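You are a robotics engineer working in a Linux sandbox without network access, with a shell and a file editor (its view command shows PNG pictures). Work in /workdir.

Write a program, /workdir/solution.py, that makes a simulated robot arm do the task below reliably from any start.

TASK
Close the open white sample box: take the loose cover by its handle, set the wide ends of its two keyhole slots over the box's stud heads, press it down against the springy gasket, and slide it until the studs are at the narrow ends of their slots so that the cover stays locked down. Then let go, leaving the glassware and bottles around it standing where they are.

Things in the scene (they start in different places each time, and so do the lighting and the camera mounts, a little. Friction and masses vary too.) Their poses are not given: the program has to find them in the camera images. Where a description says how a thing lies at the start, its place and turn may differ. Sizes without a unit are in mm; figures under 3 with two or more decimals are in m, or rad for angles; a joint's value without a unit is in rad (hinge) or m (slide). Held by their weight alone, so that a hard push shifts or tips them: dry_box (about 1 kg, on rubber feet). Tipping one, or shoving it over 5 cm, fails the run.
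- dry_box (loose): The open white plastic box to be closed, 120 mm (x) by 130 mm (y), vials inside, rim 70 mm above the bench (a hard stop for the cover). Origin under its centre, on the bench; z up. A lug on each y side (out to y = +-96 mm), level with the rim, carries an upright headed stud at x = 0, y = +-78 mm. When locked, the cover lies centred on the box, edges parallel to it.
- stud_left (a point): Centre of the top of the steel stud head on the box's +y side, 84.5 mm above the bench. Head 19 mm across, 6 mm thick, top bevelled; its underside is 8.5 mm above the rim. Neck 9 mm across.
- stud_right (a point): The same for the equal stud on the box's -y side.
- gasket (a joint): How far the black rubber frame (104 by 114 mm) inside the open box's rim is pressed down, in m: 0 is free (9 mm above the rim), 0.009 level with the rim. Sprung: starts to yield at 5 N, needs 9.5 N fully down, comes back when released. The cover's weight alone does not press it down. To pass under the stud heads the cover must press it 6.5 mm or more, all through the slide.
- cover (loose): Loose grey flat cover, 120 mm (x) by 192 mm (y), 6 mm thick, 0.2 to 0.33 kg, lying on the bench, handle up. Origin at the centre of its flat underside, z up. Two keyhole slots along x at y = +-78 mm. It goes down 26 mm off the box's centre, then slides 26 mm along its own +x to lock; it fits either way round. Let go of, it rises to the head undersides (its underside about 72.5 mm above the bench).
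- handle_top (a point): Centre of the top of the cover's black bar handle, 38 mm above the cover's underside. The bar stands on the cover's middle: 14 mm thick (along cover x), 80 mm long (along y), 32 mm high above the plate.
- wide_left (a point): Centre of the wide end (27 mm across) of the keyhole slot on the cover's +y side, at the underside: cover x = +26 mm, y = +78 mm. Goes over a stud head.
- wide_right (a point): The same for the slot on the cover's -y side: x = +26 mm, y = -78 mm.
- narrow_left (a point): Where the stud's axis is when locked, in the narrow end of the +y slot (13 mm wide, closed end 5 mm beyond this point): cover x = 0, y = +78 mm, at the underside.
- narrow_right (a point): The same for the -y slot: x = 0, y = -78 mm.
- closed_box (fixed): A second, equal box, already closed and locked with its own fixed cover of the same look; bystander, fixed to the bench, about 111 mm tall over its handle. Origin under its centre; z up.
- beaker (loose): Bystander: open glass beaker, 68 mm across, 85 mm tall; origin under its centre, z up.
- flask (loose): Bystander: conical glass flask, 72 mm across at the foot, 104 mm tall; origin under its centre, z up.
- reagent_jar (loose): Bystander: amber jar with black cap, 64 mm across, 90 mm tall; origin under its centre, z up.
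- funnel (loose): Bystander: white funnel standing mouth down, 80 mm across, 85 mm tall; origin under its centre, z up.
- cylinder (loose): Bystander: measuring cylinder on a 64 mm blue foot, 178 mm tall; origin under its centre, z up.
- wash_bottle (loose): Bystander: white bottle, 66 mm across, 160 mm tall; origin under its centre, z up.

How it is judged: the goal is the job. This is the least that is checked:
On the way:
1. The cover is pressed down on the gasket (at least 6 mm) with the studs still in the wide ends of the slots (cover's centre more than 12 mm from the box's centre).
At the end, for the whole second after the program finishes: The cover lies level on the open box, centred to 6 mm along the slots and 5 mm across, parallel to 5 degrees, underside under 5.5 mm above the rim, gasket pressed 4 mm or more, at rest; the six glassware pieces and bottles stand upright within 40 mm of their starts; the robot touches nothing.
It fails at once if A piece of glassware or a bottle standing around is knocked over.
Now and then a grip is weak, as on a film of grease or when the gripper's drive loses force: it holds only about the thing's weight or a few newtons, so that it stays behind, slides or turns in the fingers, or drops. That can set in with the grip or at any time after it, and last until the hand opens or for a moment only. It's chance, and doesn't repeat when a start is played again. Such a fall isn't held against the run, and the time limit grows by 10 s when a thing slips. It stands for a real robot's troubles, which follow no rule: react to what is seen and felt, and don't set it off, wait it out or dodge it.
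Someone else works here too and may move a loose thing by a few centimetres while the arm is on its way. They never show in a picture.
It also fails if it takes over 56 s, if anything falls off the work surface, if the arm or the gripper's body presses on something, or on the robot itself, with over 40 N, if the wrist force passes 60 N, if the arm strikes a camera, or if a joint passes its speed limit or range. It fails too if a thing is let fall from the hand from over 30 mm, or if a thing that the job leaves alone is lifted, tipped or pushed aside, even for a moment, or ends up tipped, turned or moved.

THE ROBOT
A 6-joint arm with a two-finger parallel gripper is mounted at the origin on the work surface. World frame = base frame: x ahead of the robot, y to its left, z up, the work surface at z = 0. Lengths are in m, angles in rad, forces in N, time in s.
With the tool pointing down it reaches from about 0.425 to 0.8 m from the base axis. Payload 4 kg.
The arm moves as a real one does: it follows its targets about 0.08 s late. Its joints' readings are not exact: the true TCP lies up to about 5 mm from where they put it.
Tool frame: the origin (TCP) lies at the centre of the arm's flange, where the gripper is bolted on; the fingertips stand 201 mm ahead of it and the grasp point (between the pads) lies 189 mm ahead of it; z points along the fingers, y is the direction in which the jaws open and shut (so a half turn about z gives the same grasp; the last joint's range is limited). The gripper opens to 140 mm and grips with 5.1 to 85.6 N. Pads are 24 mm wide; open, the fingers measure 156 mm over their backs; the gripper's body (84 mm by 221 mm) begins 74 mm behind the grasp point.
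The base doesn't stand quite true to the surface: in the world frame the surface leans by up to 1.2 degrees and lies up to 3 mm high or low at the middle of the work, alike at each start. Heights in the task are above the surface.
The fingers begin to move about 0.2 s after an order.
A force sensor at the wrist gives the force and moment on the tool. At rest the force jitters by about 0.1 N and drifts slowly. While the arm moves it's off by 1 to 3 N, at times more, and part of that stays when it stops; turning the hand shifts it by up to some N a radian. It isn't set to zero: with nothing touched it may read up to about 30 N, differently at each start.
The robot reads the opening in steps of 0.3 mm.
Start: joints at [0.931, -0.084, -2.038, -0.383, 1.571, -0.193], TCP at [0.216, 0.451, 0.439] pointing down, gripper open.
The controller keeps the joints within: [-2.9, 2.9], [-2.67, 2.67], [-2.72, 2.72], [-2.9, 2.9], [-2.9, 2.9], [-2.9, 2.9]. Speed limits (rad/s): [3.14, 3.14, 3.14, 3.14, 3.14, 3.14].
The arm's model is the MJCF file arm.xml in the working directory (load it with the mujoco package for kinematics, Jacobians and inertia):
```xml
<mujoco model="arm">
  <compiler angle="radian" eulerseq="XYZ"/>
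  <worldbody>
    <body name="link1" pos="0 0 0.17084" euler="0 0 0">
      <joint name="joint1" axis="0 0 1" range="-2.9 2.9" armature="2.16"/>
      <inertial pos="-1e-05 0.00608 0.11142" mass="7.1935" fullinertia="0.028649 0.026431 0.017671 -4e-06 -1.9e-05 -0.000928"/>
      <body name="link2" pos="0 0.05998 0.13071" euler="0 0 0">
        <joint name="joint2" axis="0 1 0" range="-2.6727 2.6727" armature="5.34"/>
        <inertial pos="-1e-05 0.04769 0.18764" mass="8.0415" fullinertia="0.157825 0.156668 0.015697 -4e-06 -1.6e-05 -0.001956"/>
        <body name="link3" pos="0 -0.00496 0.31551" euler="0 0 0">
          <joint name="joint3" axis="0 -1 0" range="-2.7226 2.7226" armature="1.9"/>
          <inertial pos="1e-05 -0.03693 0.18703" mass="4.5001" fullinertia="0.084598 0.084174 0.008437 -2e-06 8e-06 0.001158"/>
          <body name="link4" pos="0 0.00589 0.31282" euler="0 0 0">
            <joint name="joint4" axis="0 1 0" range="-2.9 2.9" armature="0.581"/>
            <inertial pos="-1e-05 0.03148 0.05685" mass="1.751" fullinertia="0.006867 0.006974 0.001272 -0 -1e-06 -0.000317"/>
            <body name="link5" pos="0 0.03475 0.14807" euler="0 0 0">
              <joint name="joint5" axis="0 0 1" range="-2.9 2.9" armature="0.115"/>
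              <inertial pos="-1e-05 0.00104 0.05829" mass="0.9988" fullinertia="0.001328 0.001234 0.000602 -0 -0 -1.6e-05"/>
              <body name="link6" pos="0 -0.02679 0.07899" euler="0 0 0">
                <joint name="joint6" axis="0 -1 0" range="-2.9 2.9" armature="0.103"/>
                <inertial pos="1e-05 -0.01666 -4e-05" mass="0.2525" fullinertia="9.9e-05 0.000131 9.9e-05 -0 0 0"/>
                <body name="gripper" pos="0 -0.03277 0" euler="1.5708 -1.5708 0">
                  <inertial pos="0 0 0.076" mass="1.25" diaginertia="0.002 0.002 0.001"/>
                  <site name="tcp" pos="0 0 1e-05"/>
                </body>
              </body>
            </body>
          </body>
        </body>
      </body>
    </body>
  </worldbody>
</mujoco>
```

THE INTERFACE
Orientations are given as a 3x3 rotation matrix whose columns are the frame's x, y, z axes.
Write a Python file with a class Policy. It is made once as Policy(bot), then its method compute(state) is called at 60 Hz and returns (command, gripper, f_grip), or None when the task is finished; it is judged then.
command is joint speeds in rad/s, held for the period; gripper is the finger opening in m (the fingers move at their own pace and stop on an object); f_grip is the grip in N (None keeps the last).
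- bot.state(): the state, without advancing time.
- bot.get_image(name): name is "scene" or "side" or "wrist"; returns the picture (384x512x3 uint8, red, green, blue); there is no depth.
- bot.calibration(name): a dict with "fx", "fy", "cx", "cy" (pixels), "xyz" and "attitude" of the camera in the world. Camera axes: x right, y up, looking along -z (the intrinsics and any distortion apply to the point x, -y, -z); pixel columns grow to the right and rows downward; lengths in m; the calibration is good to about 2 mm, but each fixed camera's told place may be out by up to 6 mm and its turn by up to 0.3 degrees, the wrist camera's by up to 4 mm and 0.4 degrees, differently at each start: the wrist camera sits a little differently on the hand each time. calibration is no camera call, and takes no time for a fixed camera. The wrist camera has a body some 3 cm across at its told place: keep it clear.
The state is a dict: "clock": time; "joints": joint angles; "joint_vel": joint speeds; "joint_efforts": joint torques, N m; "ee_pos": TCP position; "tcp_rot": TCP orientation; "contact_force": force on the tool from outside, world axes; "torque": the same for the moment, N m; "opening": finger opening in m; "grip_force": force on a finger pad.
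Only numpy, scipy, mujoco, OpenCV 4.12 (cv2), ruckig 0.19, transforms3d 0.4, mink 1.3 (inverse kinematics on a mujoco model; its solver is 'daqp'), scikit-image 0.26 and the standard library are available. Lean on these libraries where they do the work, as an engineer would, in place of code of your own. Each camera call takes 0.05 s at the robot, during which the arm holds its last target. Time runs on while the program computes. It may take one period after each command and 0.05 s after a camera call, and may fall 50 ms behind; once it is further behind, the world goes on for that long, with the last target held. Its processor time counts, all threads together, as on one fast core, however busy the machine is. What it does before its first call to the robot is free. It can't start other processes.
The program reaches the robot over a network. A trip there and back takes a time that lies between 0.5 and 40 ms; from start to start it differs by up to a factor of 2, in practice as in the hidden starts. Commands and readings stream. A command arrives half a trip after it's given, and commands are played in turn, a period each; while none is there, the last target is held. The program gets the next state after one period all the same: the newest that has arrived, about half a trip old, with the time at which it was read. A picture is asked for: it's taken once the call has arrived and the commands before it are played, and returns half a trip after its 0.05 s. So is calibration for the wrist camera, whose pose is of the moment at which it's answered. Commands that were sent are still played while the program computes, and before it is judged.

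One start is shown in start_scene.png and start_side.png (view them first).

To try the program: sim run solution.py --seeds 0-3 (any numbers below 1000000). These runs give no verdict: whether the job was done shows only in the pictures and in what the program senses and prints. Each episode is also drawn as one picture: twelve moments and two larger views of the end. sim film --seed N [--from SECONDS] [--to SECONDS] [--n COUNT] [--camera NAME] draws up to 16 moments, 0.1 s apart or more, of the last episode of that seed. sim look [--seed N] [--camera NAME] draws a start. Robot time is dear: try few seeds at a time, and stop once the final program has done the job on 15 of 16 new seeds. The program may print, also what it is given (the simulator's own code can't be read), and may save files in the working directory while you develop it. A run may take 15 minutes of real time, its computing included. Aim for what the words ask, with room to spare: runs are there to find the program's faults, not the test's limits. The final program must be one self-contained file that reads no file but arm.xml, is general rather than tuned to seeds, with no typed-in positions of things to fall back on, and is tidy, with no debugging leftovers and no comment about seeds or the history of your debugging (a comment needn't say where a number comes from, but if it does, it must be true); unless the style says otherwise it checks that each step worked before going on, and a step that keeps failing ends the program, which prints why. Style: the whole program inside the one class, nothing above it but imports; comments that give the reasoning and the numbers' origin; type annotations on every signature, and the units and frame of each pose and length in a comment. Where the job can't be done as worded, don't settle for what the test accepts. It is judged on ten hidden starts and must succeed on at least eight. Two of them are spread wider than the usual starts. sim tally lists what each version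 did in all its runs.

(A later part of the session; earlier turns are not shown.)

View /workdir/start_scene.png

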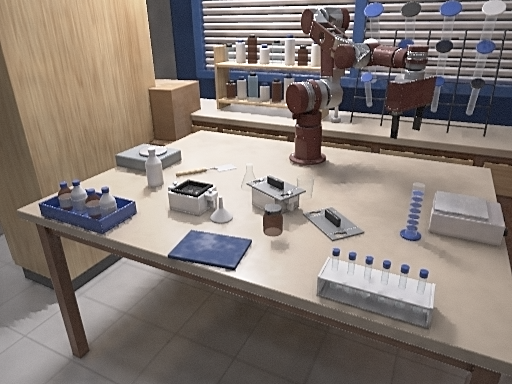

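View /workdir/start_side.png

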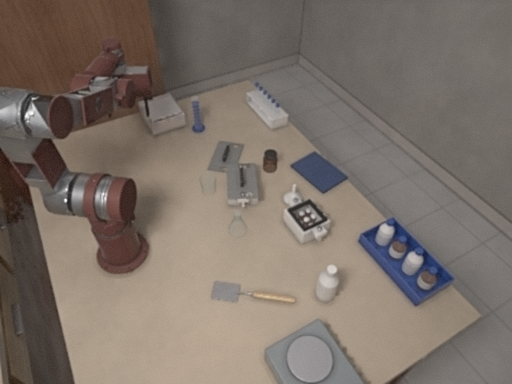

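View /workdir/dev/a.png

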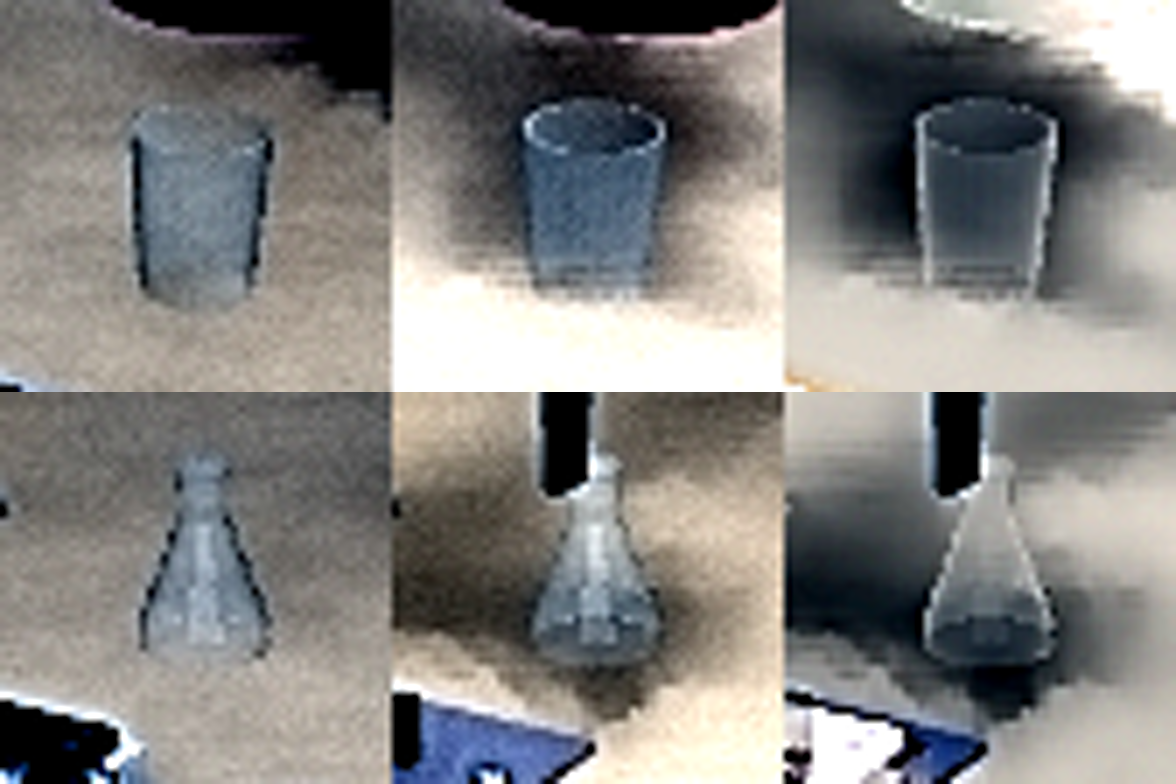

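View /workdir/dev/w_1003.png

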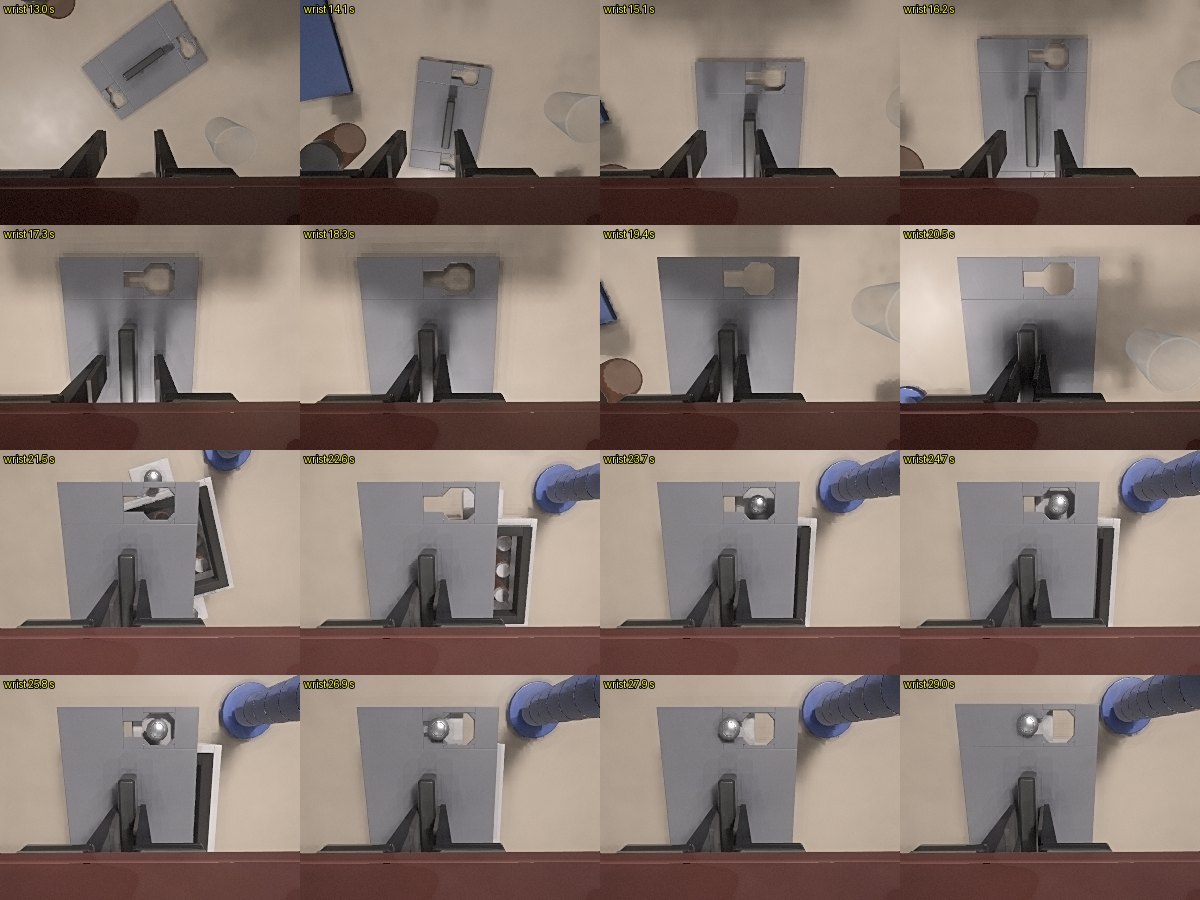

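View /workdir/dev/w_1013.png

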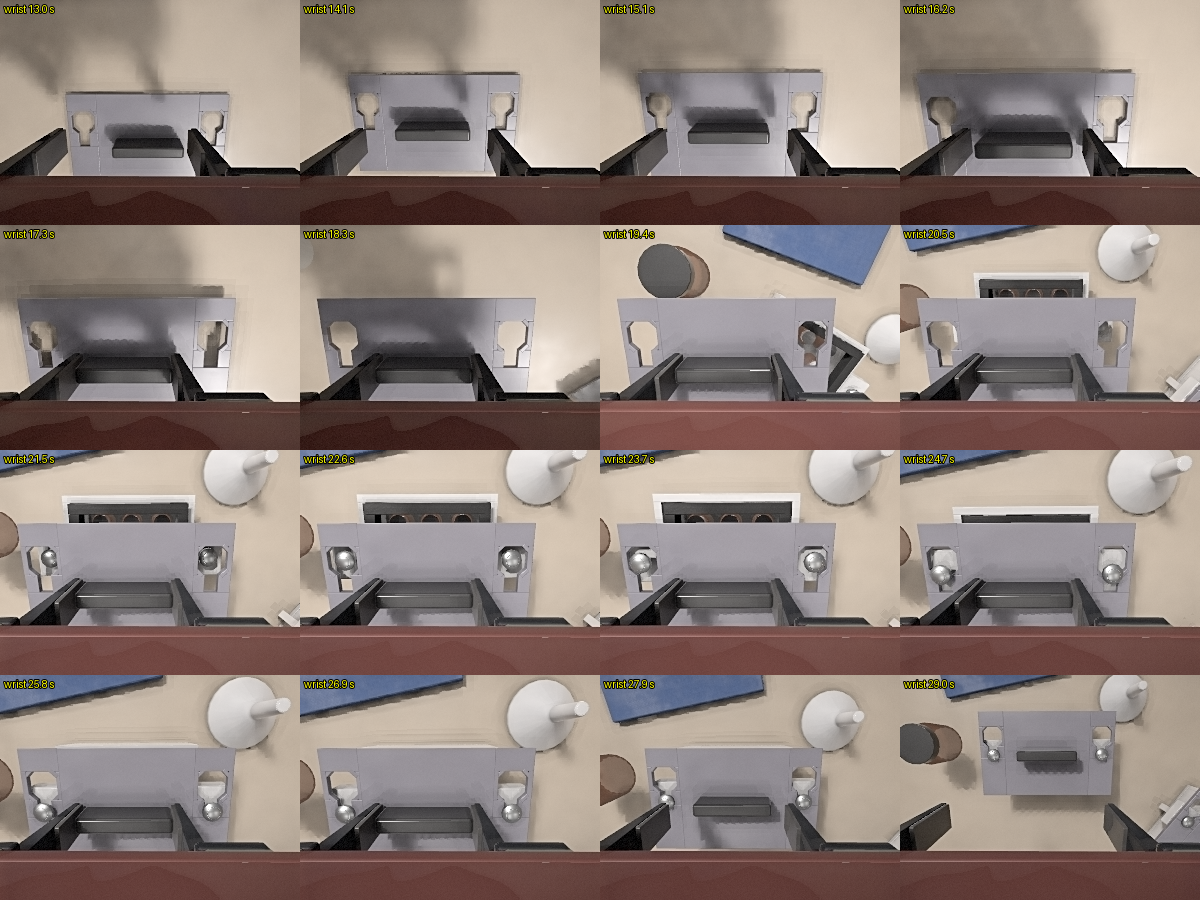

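```bash
cd /workdir && python3 - <<'E'
import subprocess,cv2,numpy as np,re
T=[]
for s in range(1000,1016):
    out=subprocess.run(f'sim film --seed {s} --from 11 --to 60 --n 2 --camera wrist',shell=True,capture_output=True,text=True).stdout
    im=cv2.imread(re.search(r'(/\S+png)',out).group(1))
    t=cv2.resize(im[:360,600:],(480,288)); cv2.putText(t,str(s),(5,280),0,0.7,(0,255,255),2); T.append(t)
cv2.imwrite('dev/a.png',np.vstack([np.hstack(T[i:i+4]) for i in range(0,16,4)]))
E
```

View /workdir/dev/a.png

View /workdir/dev/h_side0.png

View /workdir/dev/h_side1.png

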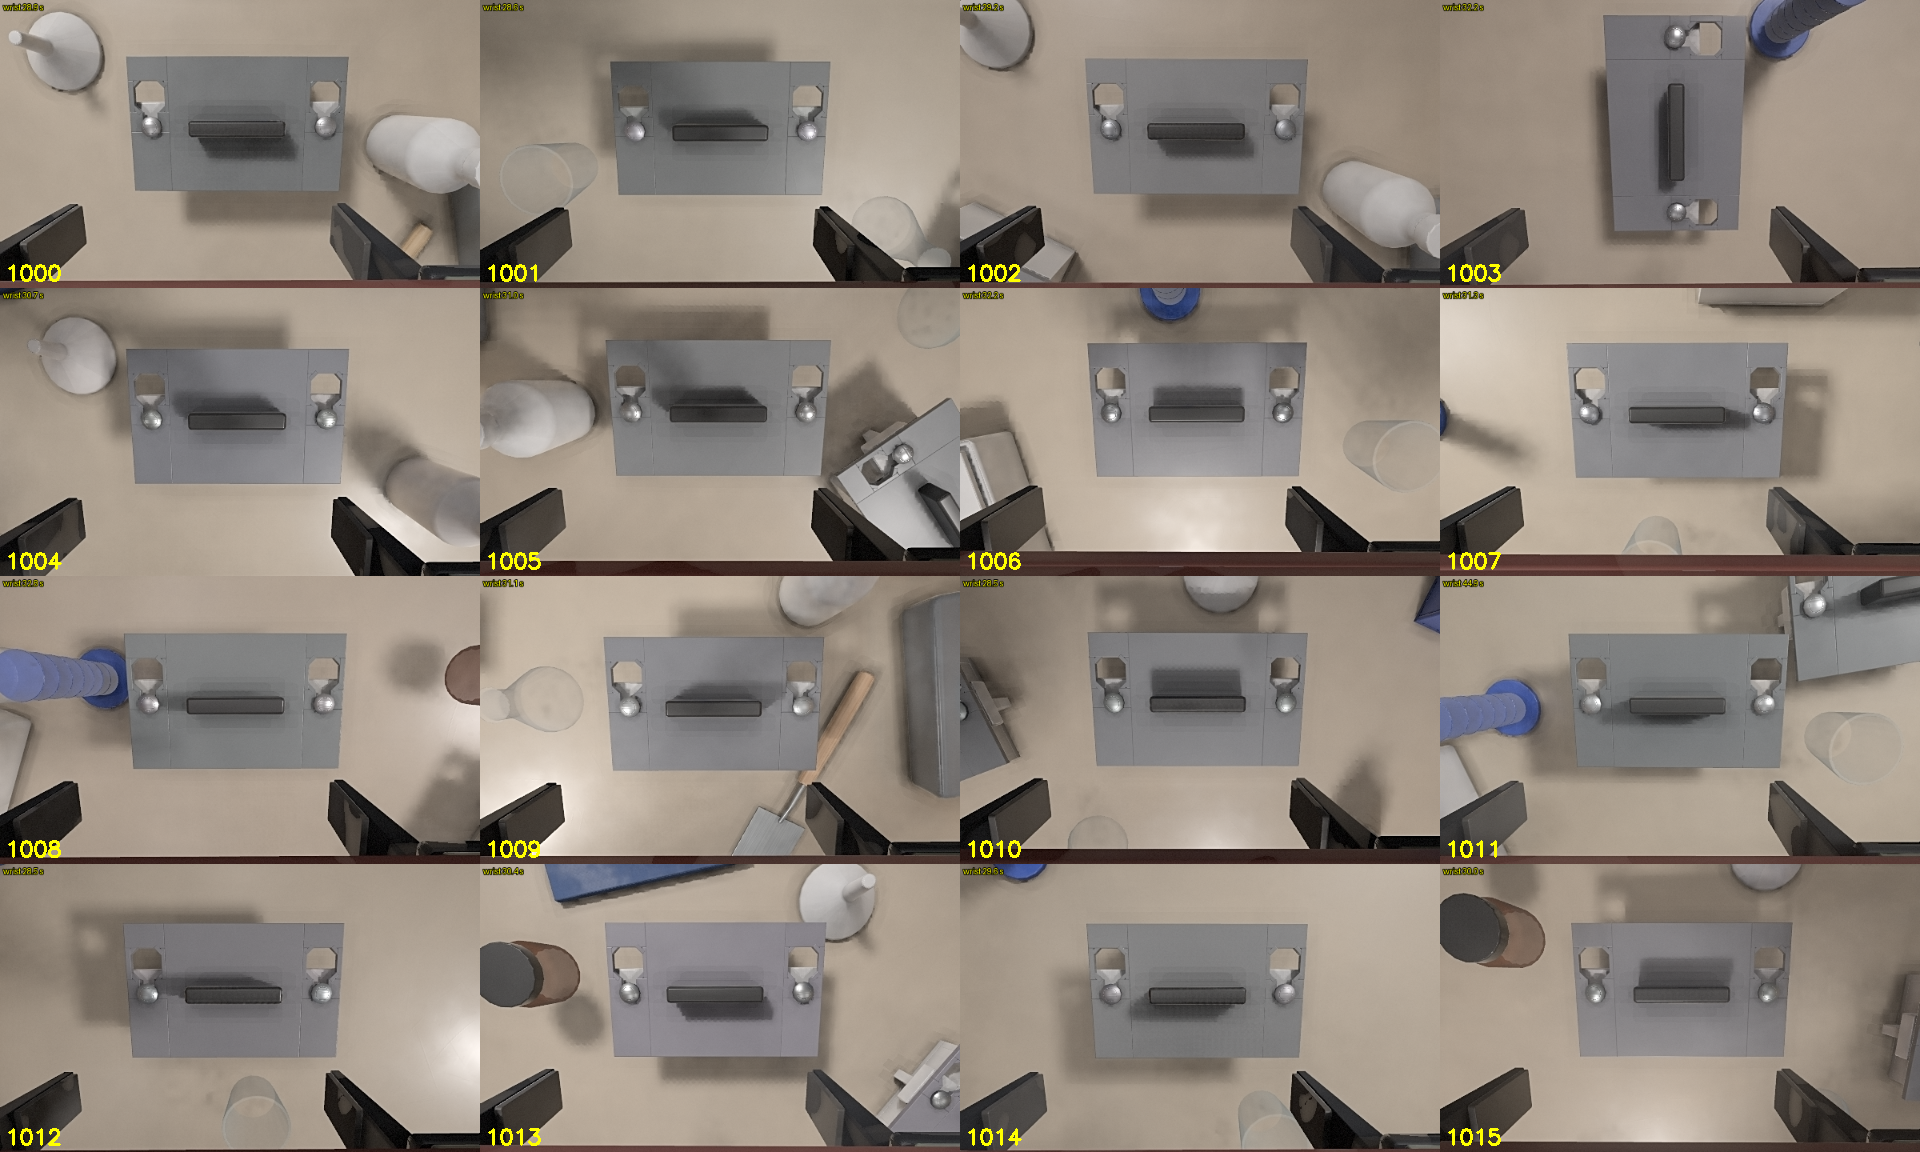

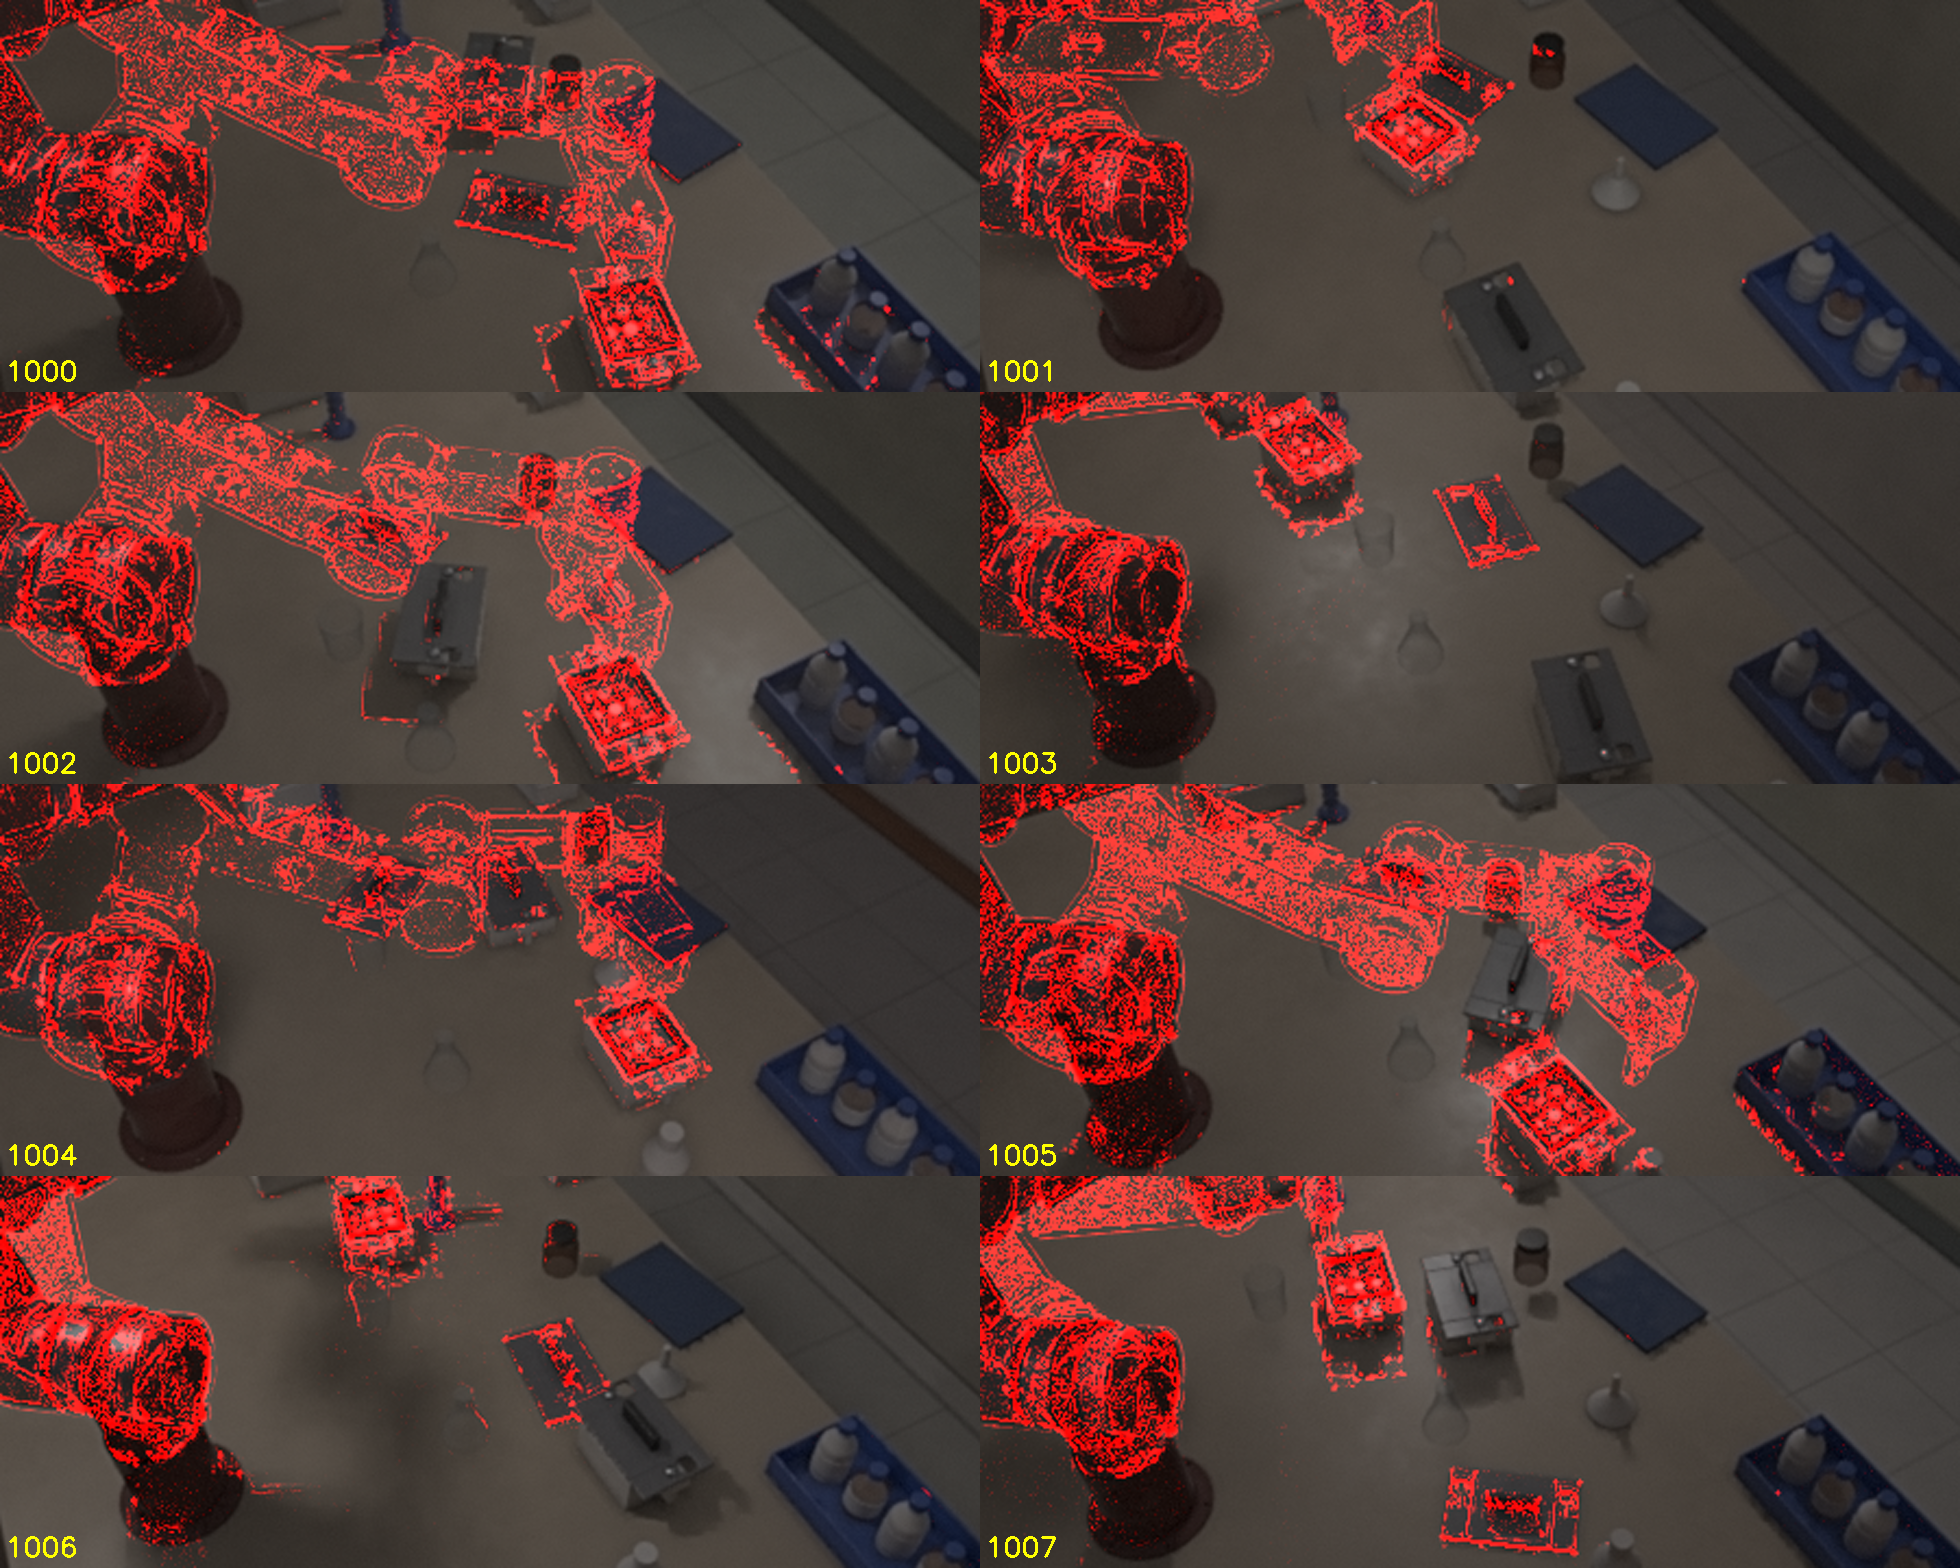

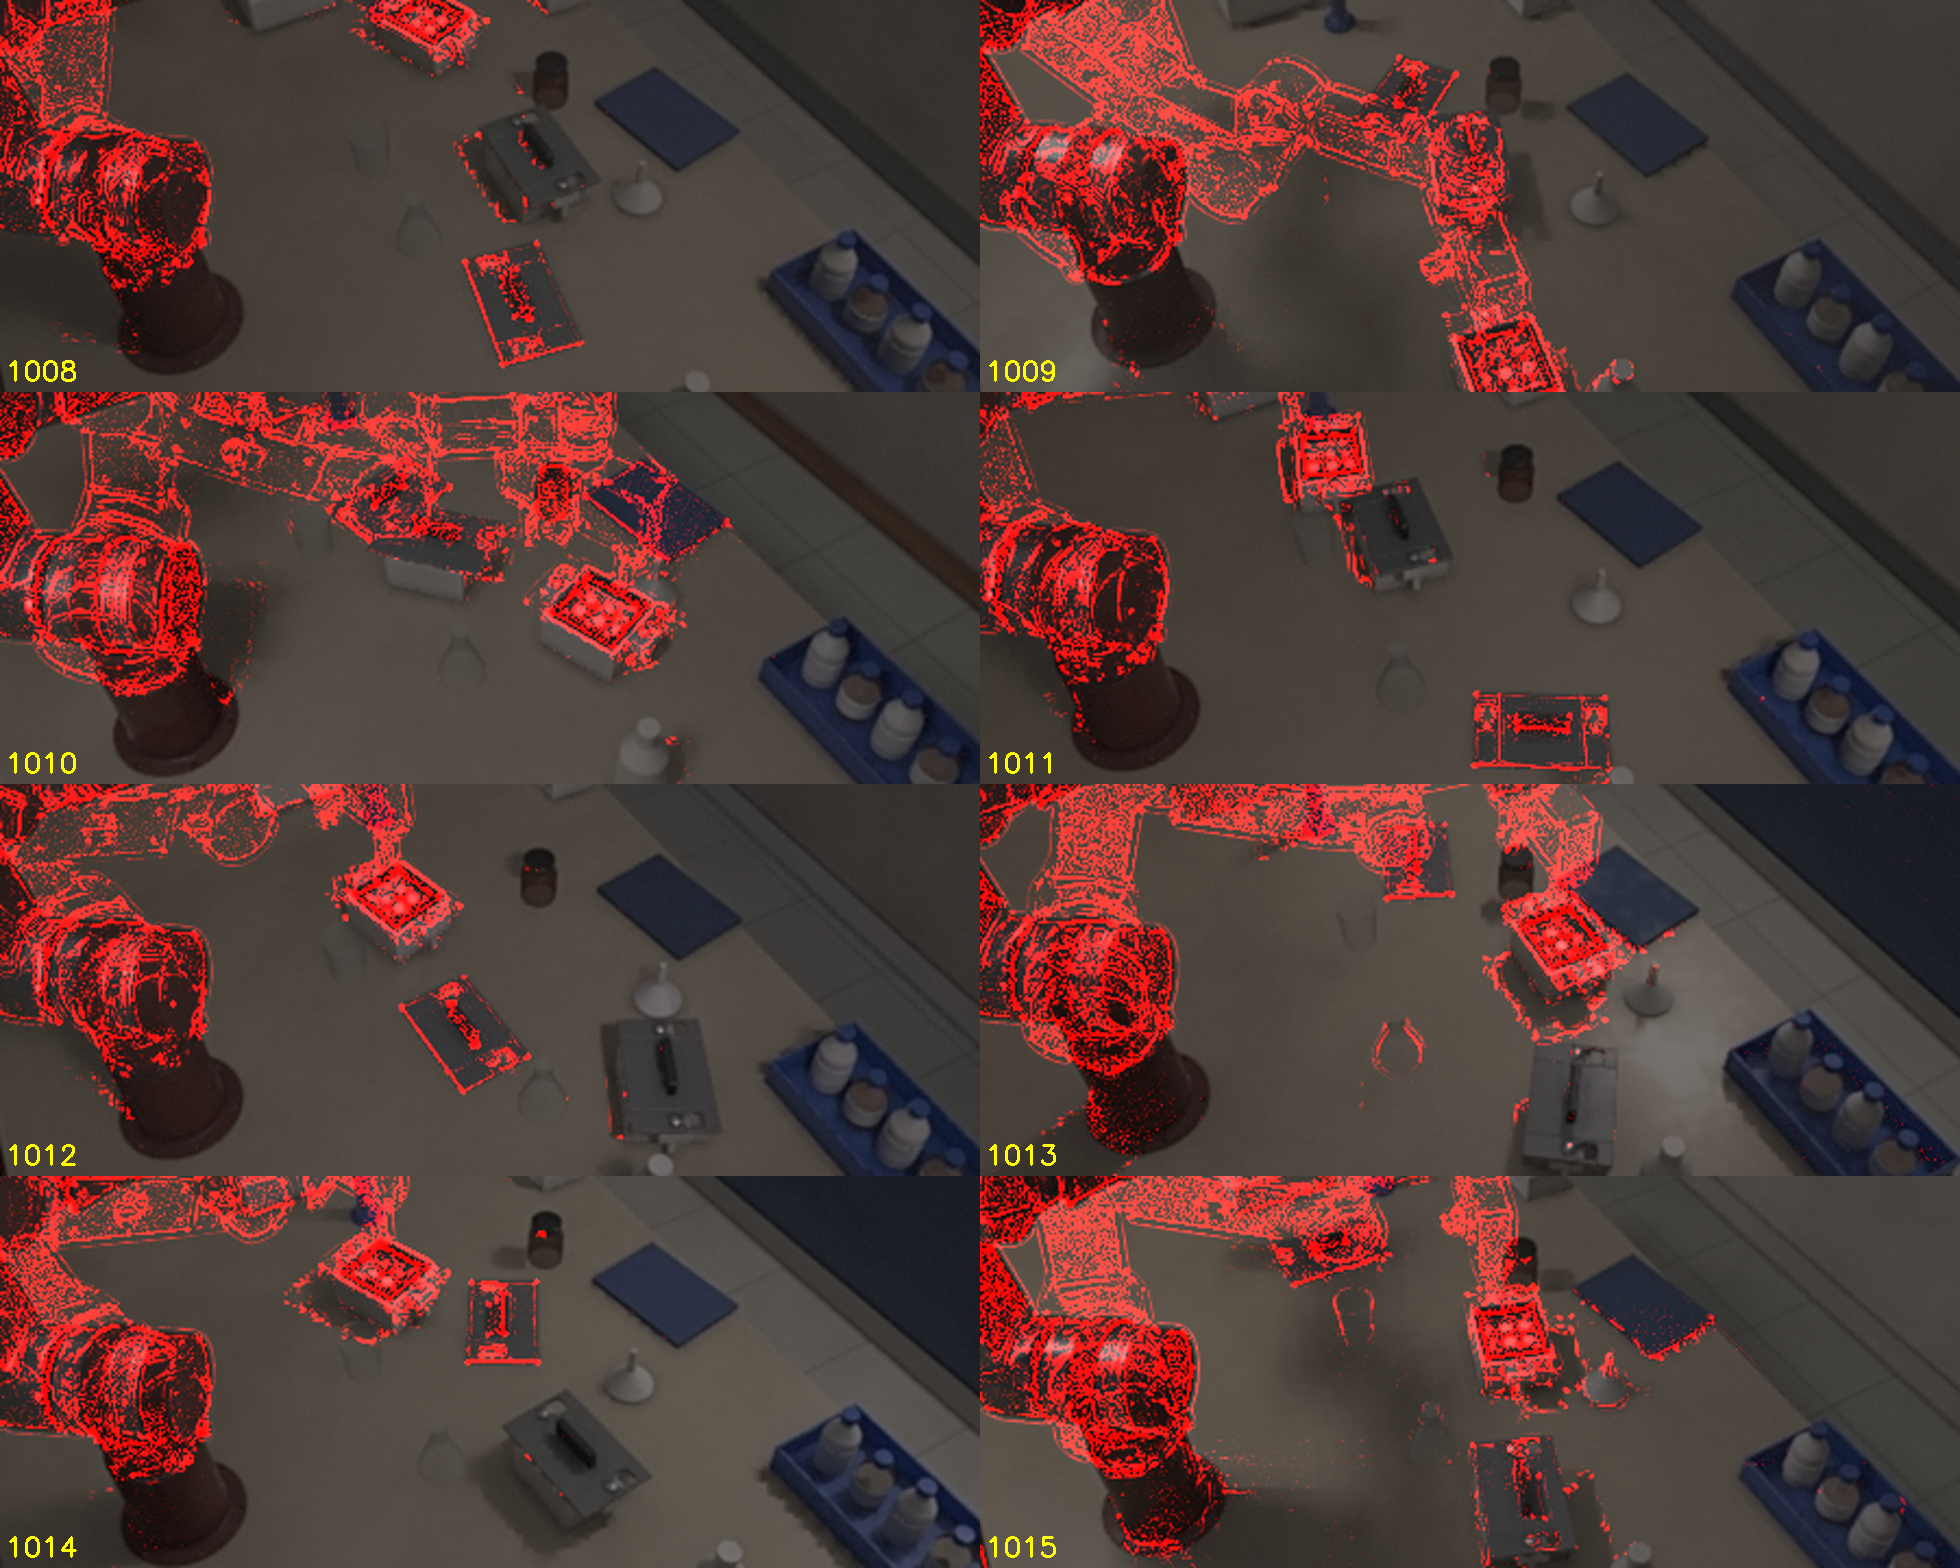

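```bash
cd /workdir && f=$(sim film --seed 1008 --from 20 --to 32.8 --n 16 --camera wrist | awk '{print $2}'); cp $f dev/w_1008.png; python3 - <<'E'
import subprocess,cv2,numpy as np,re
T=[]
for t0,t1 in ((20,22),(23,24),(25,26),(27,28),(29,30),(31,32.8)):
    out=subprocess.run(f'sim film --seed 1008 --from {t0} --to {t1} --n 2 --camera scene',shell=True,capture_output=True,text=True).stdout
    im=cv2.imread(re.search(r'(/\S+png)',out).group(1))
    for k in (0,600):
        T.append(cv2.resize(im[185:315,k+400:k+510],None,fx=3,fy=3,interpolation=cv2.INTER_CUBIC))
cv2.imwrite('dev/a.png',np.vstack([np.hstack(T[i:i+6]) for i in (0,6)]))
E
```

View /workdir/dev/w_1008.png

View /workdir/dev/a.png

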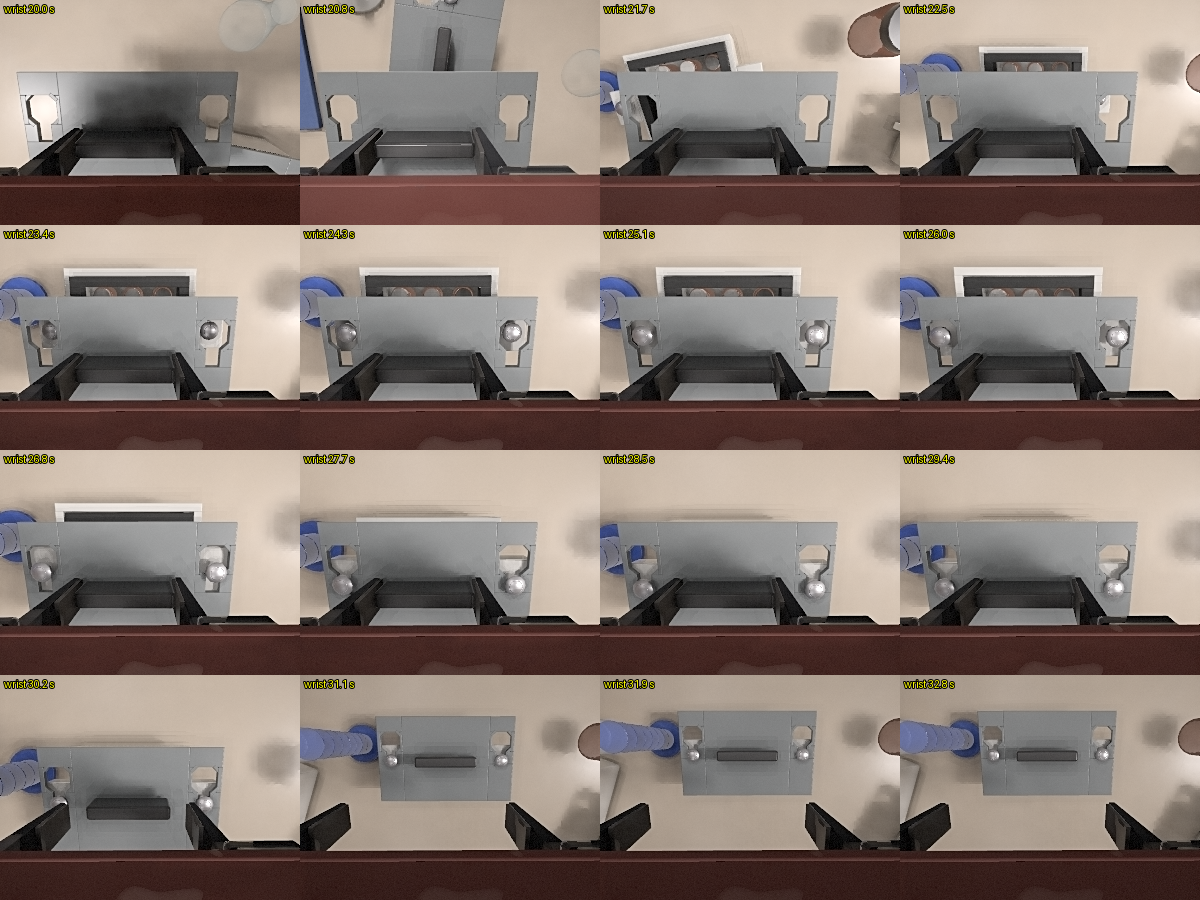

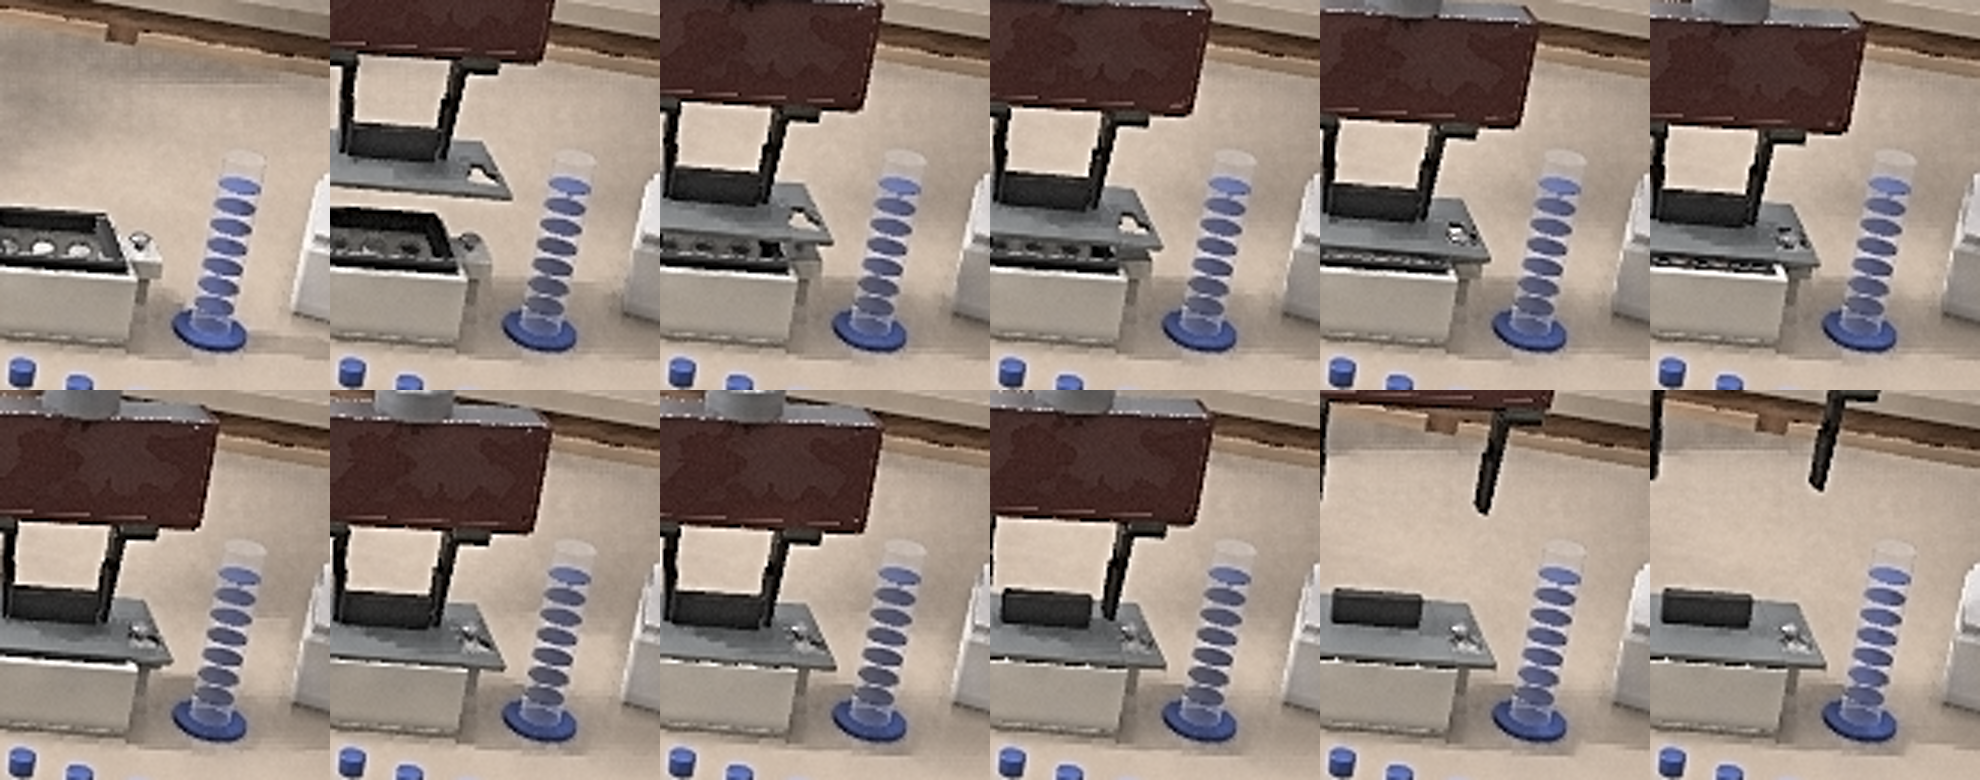

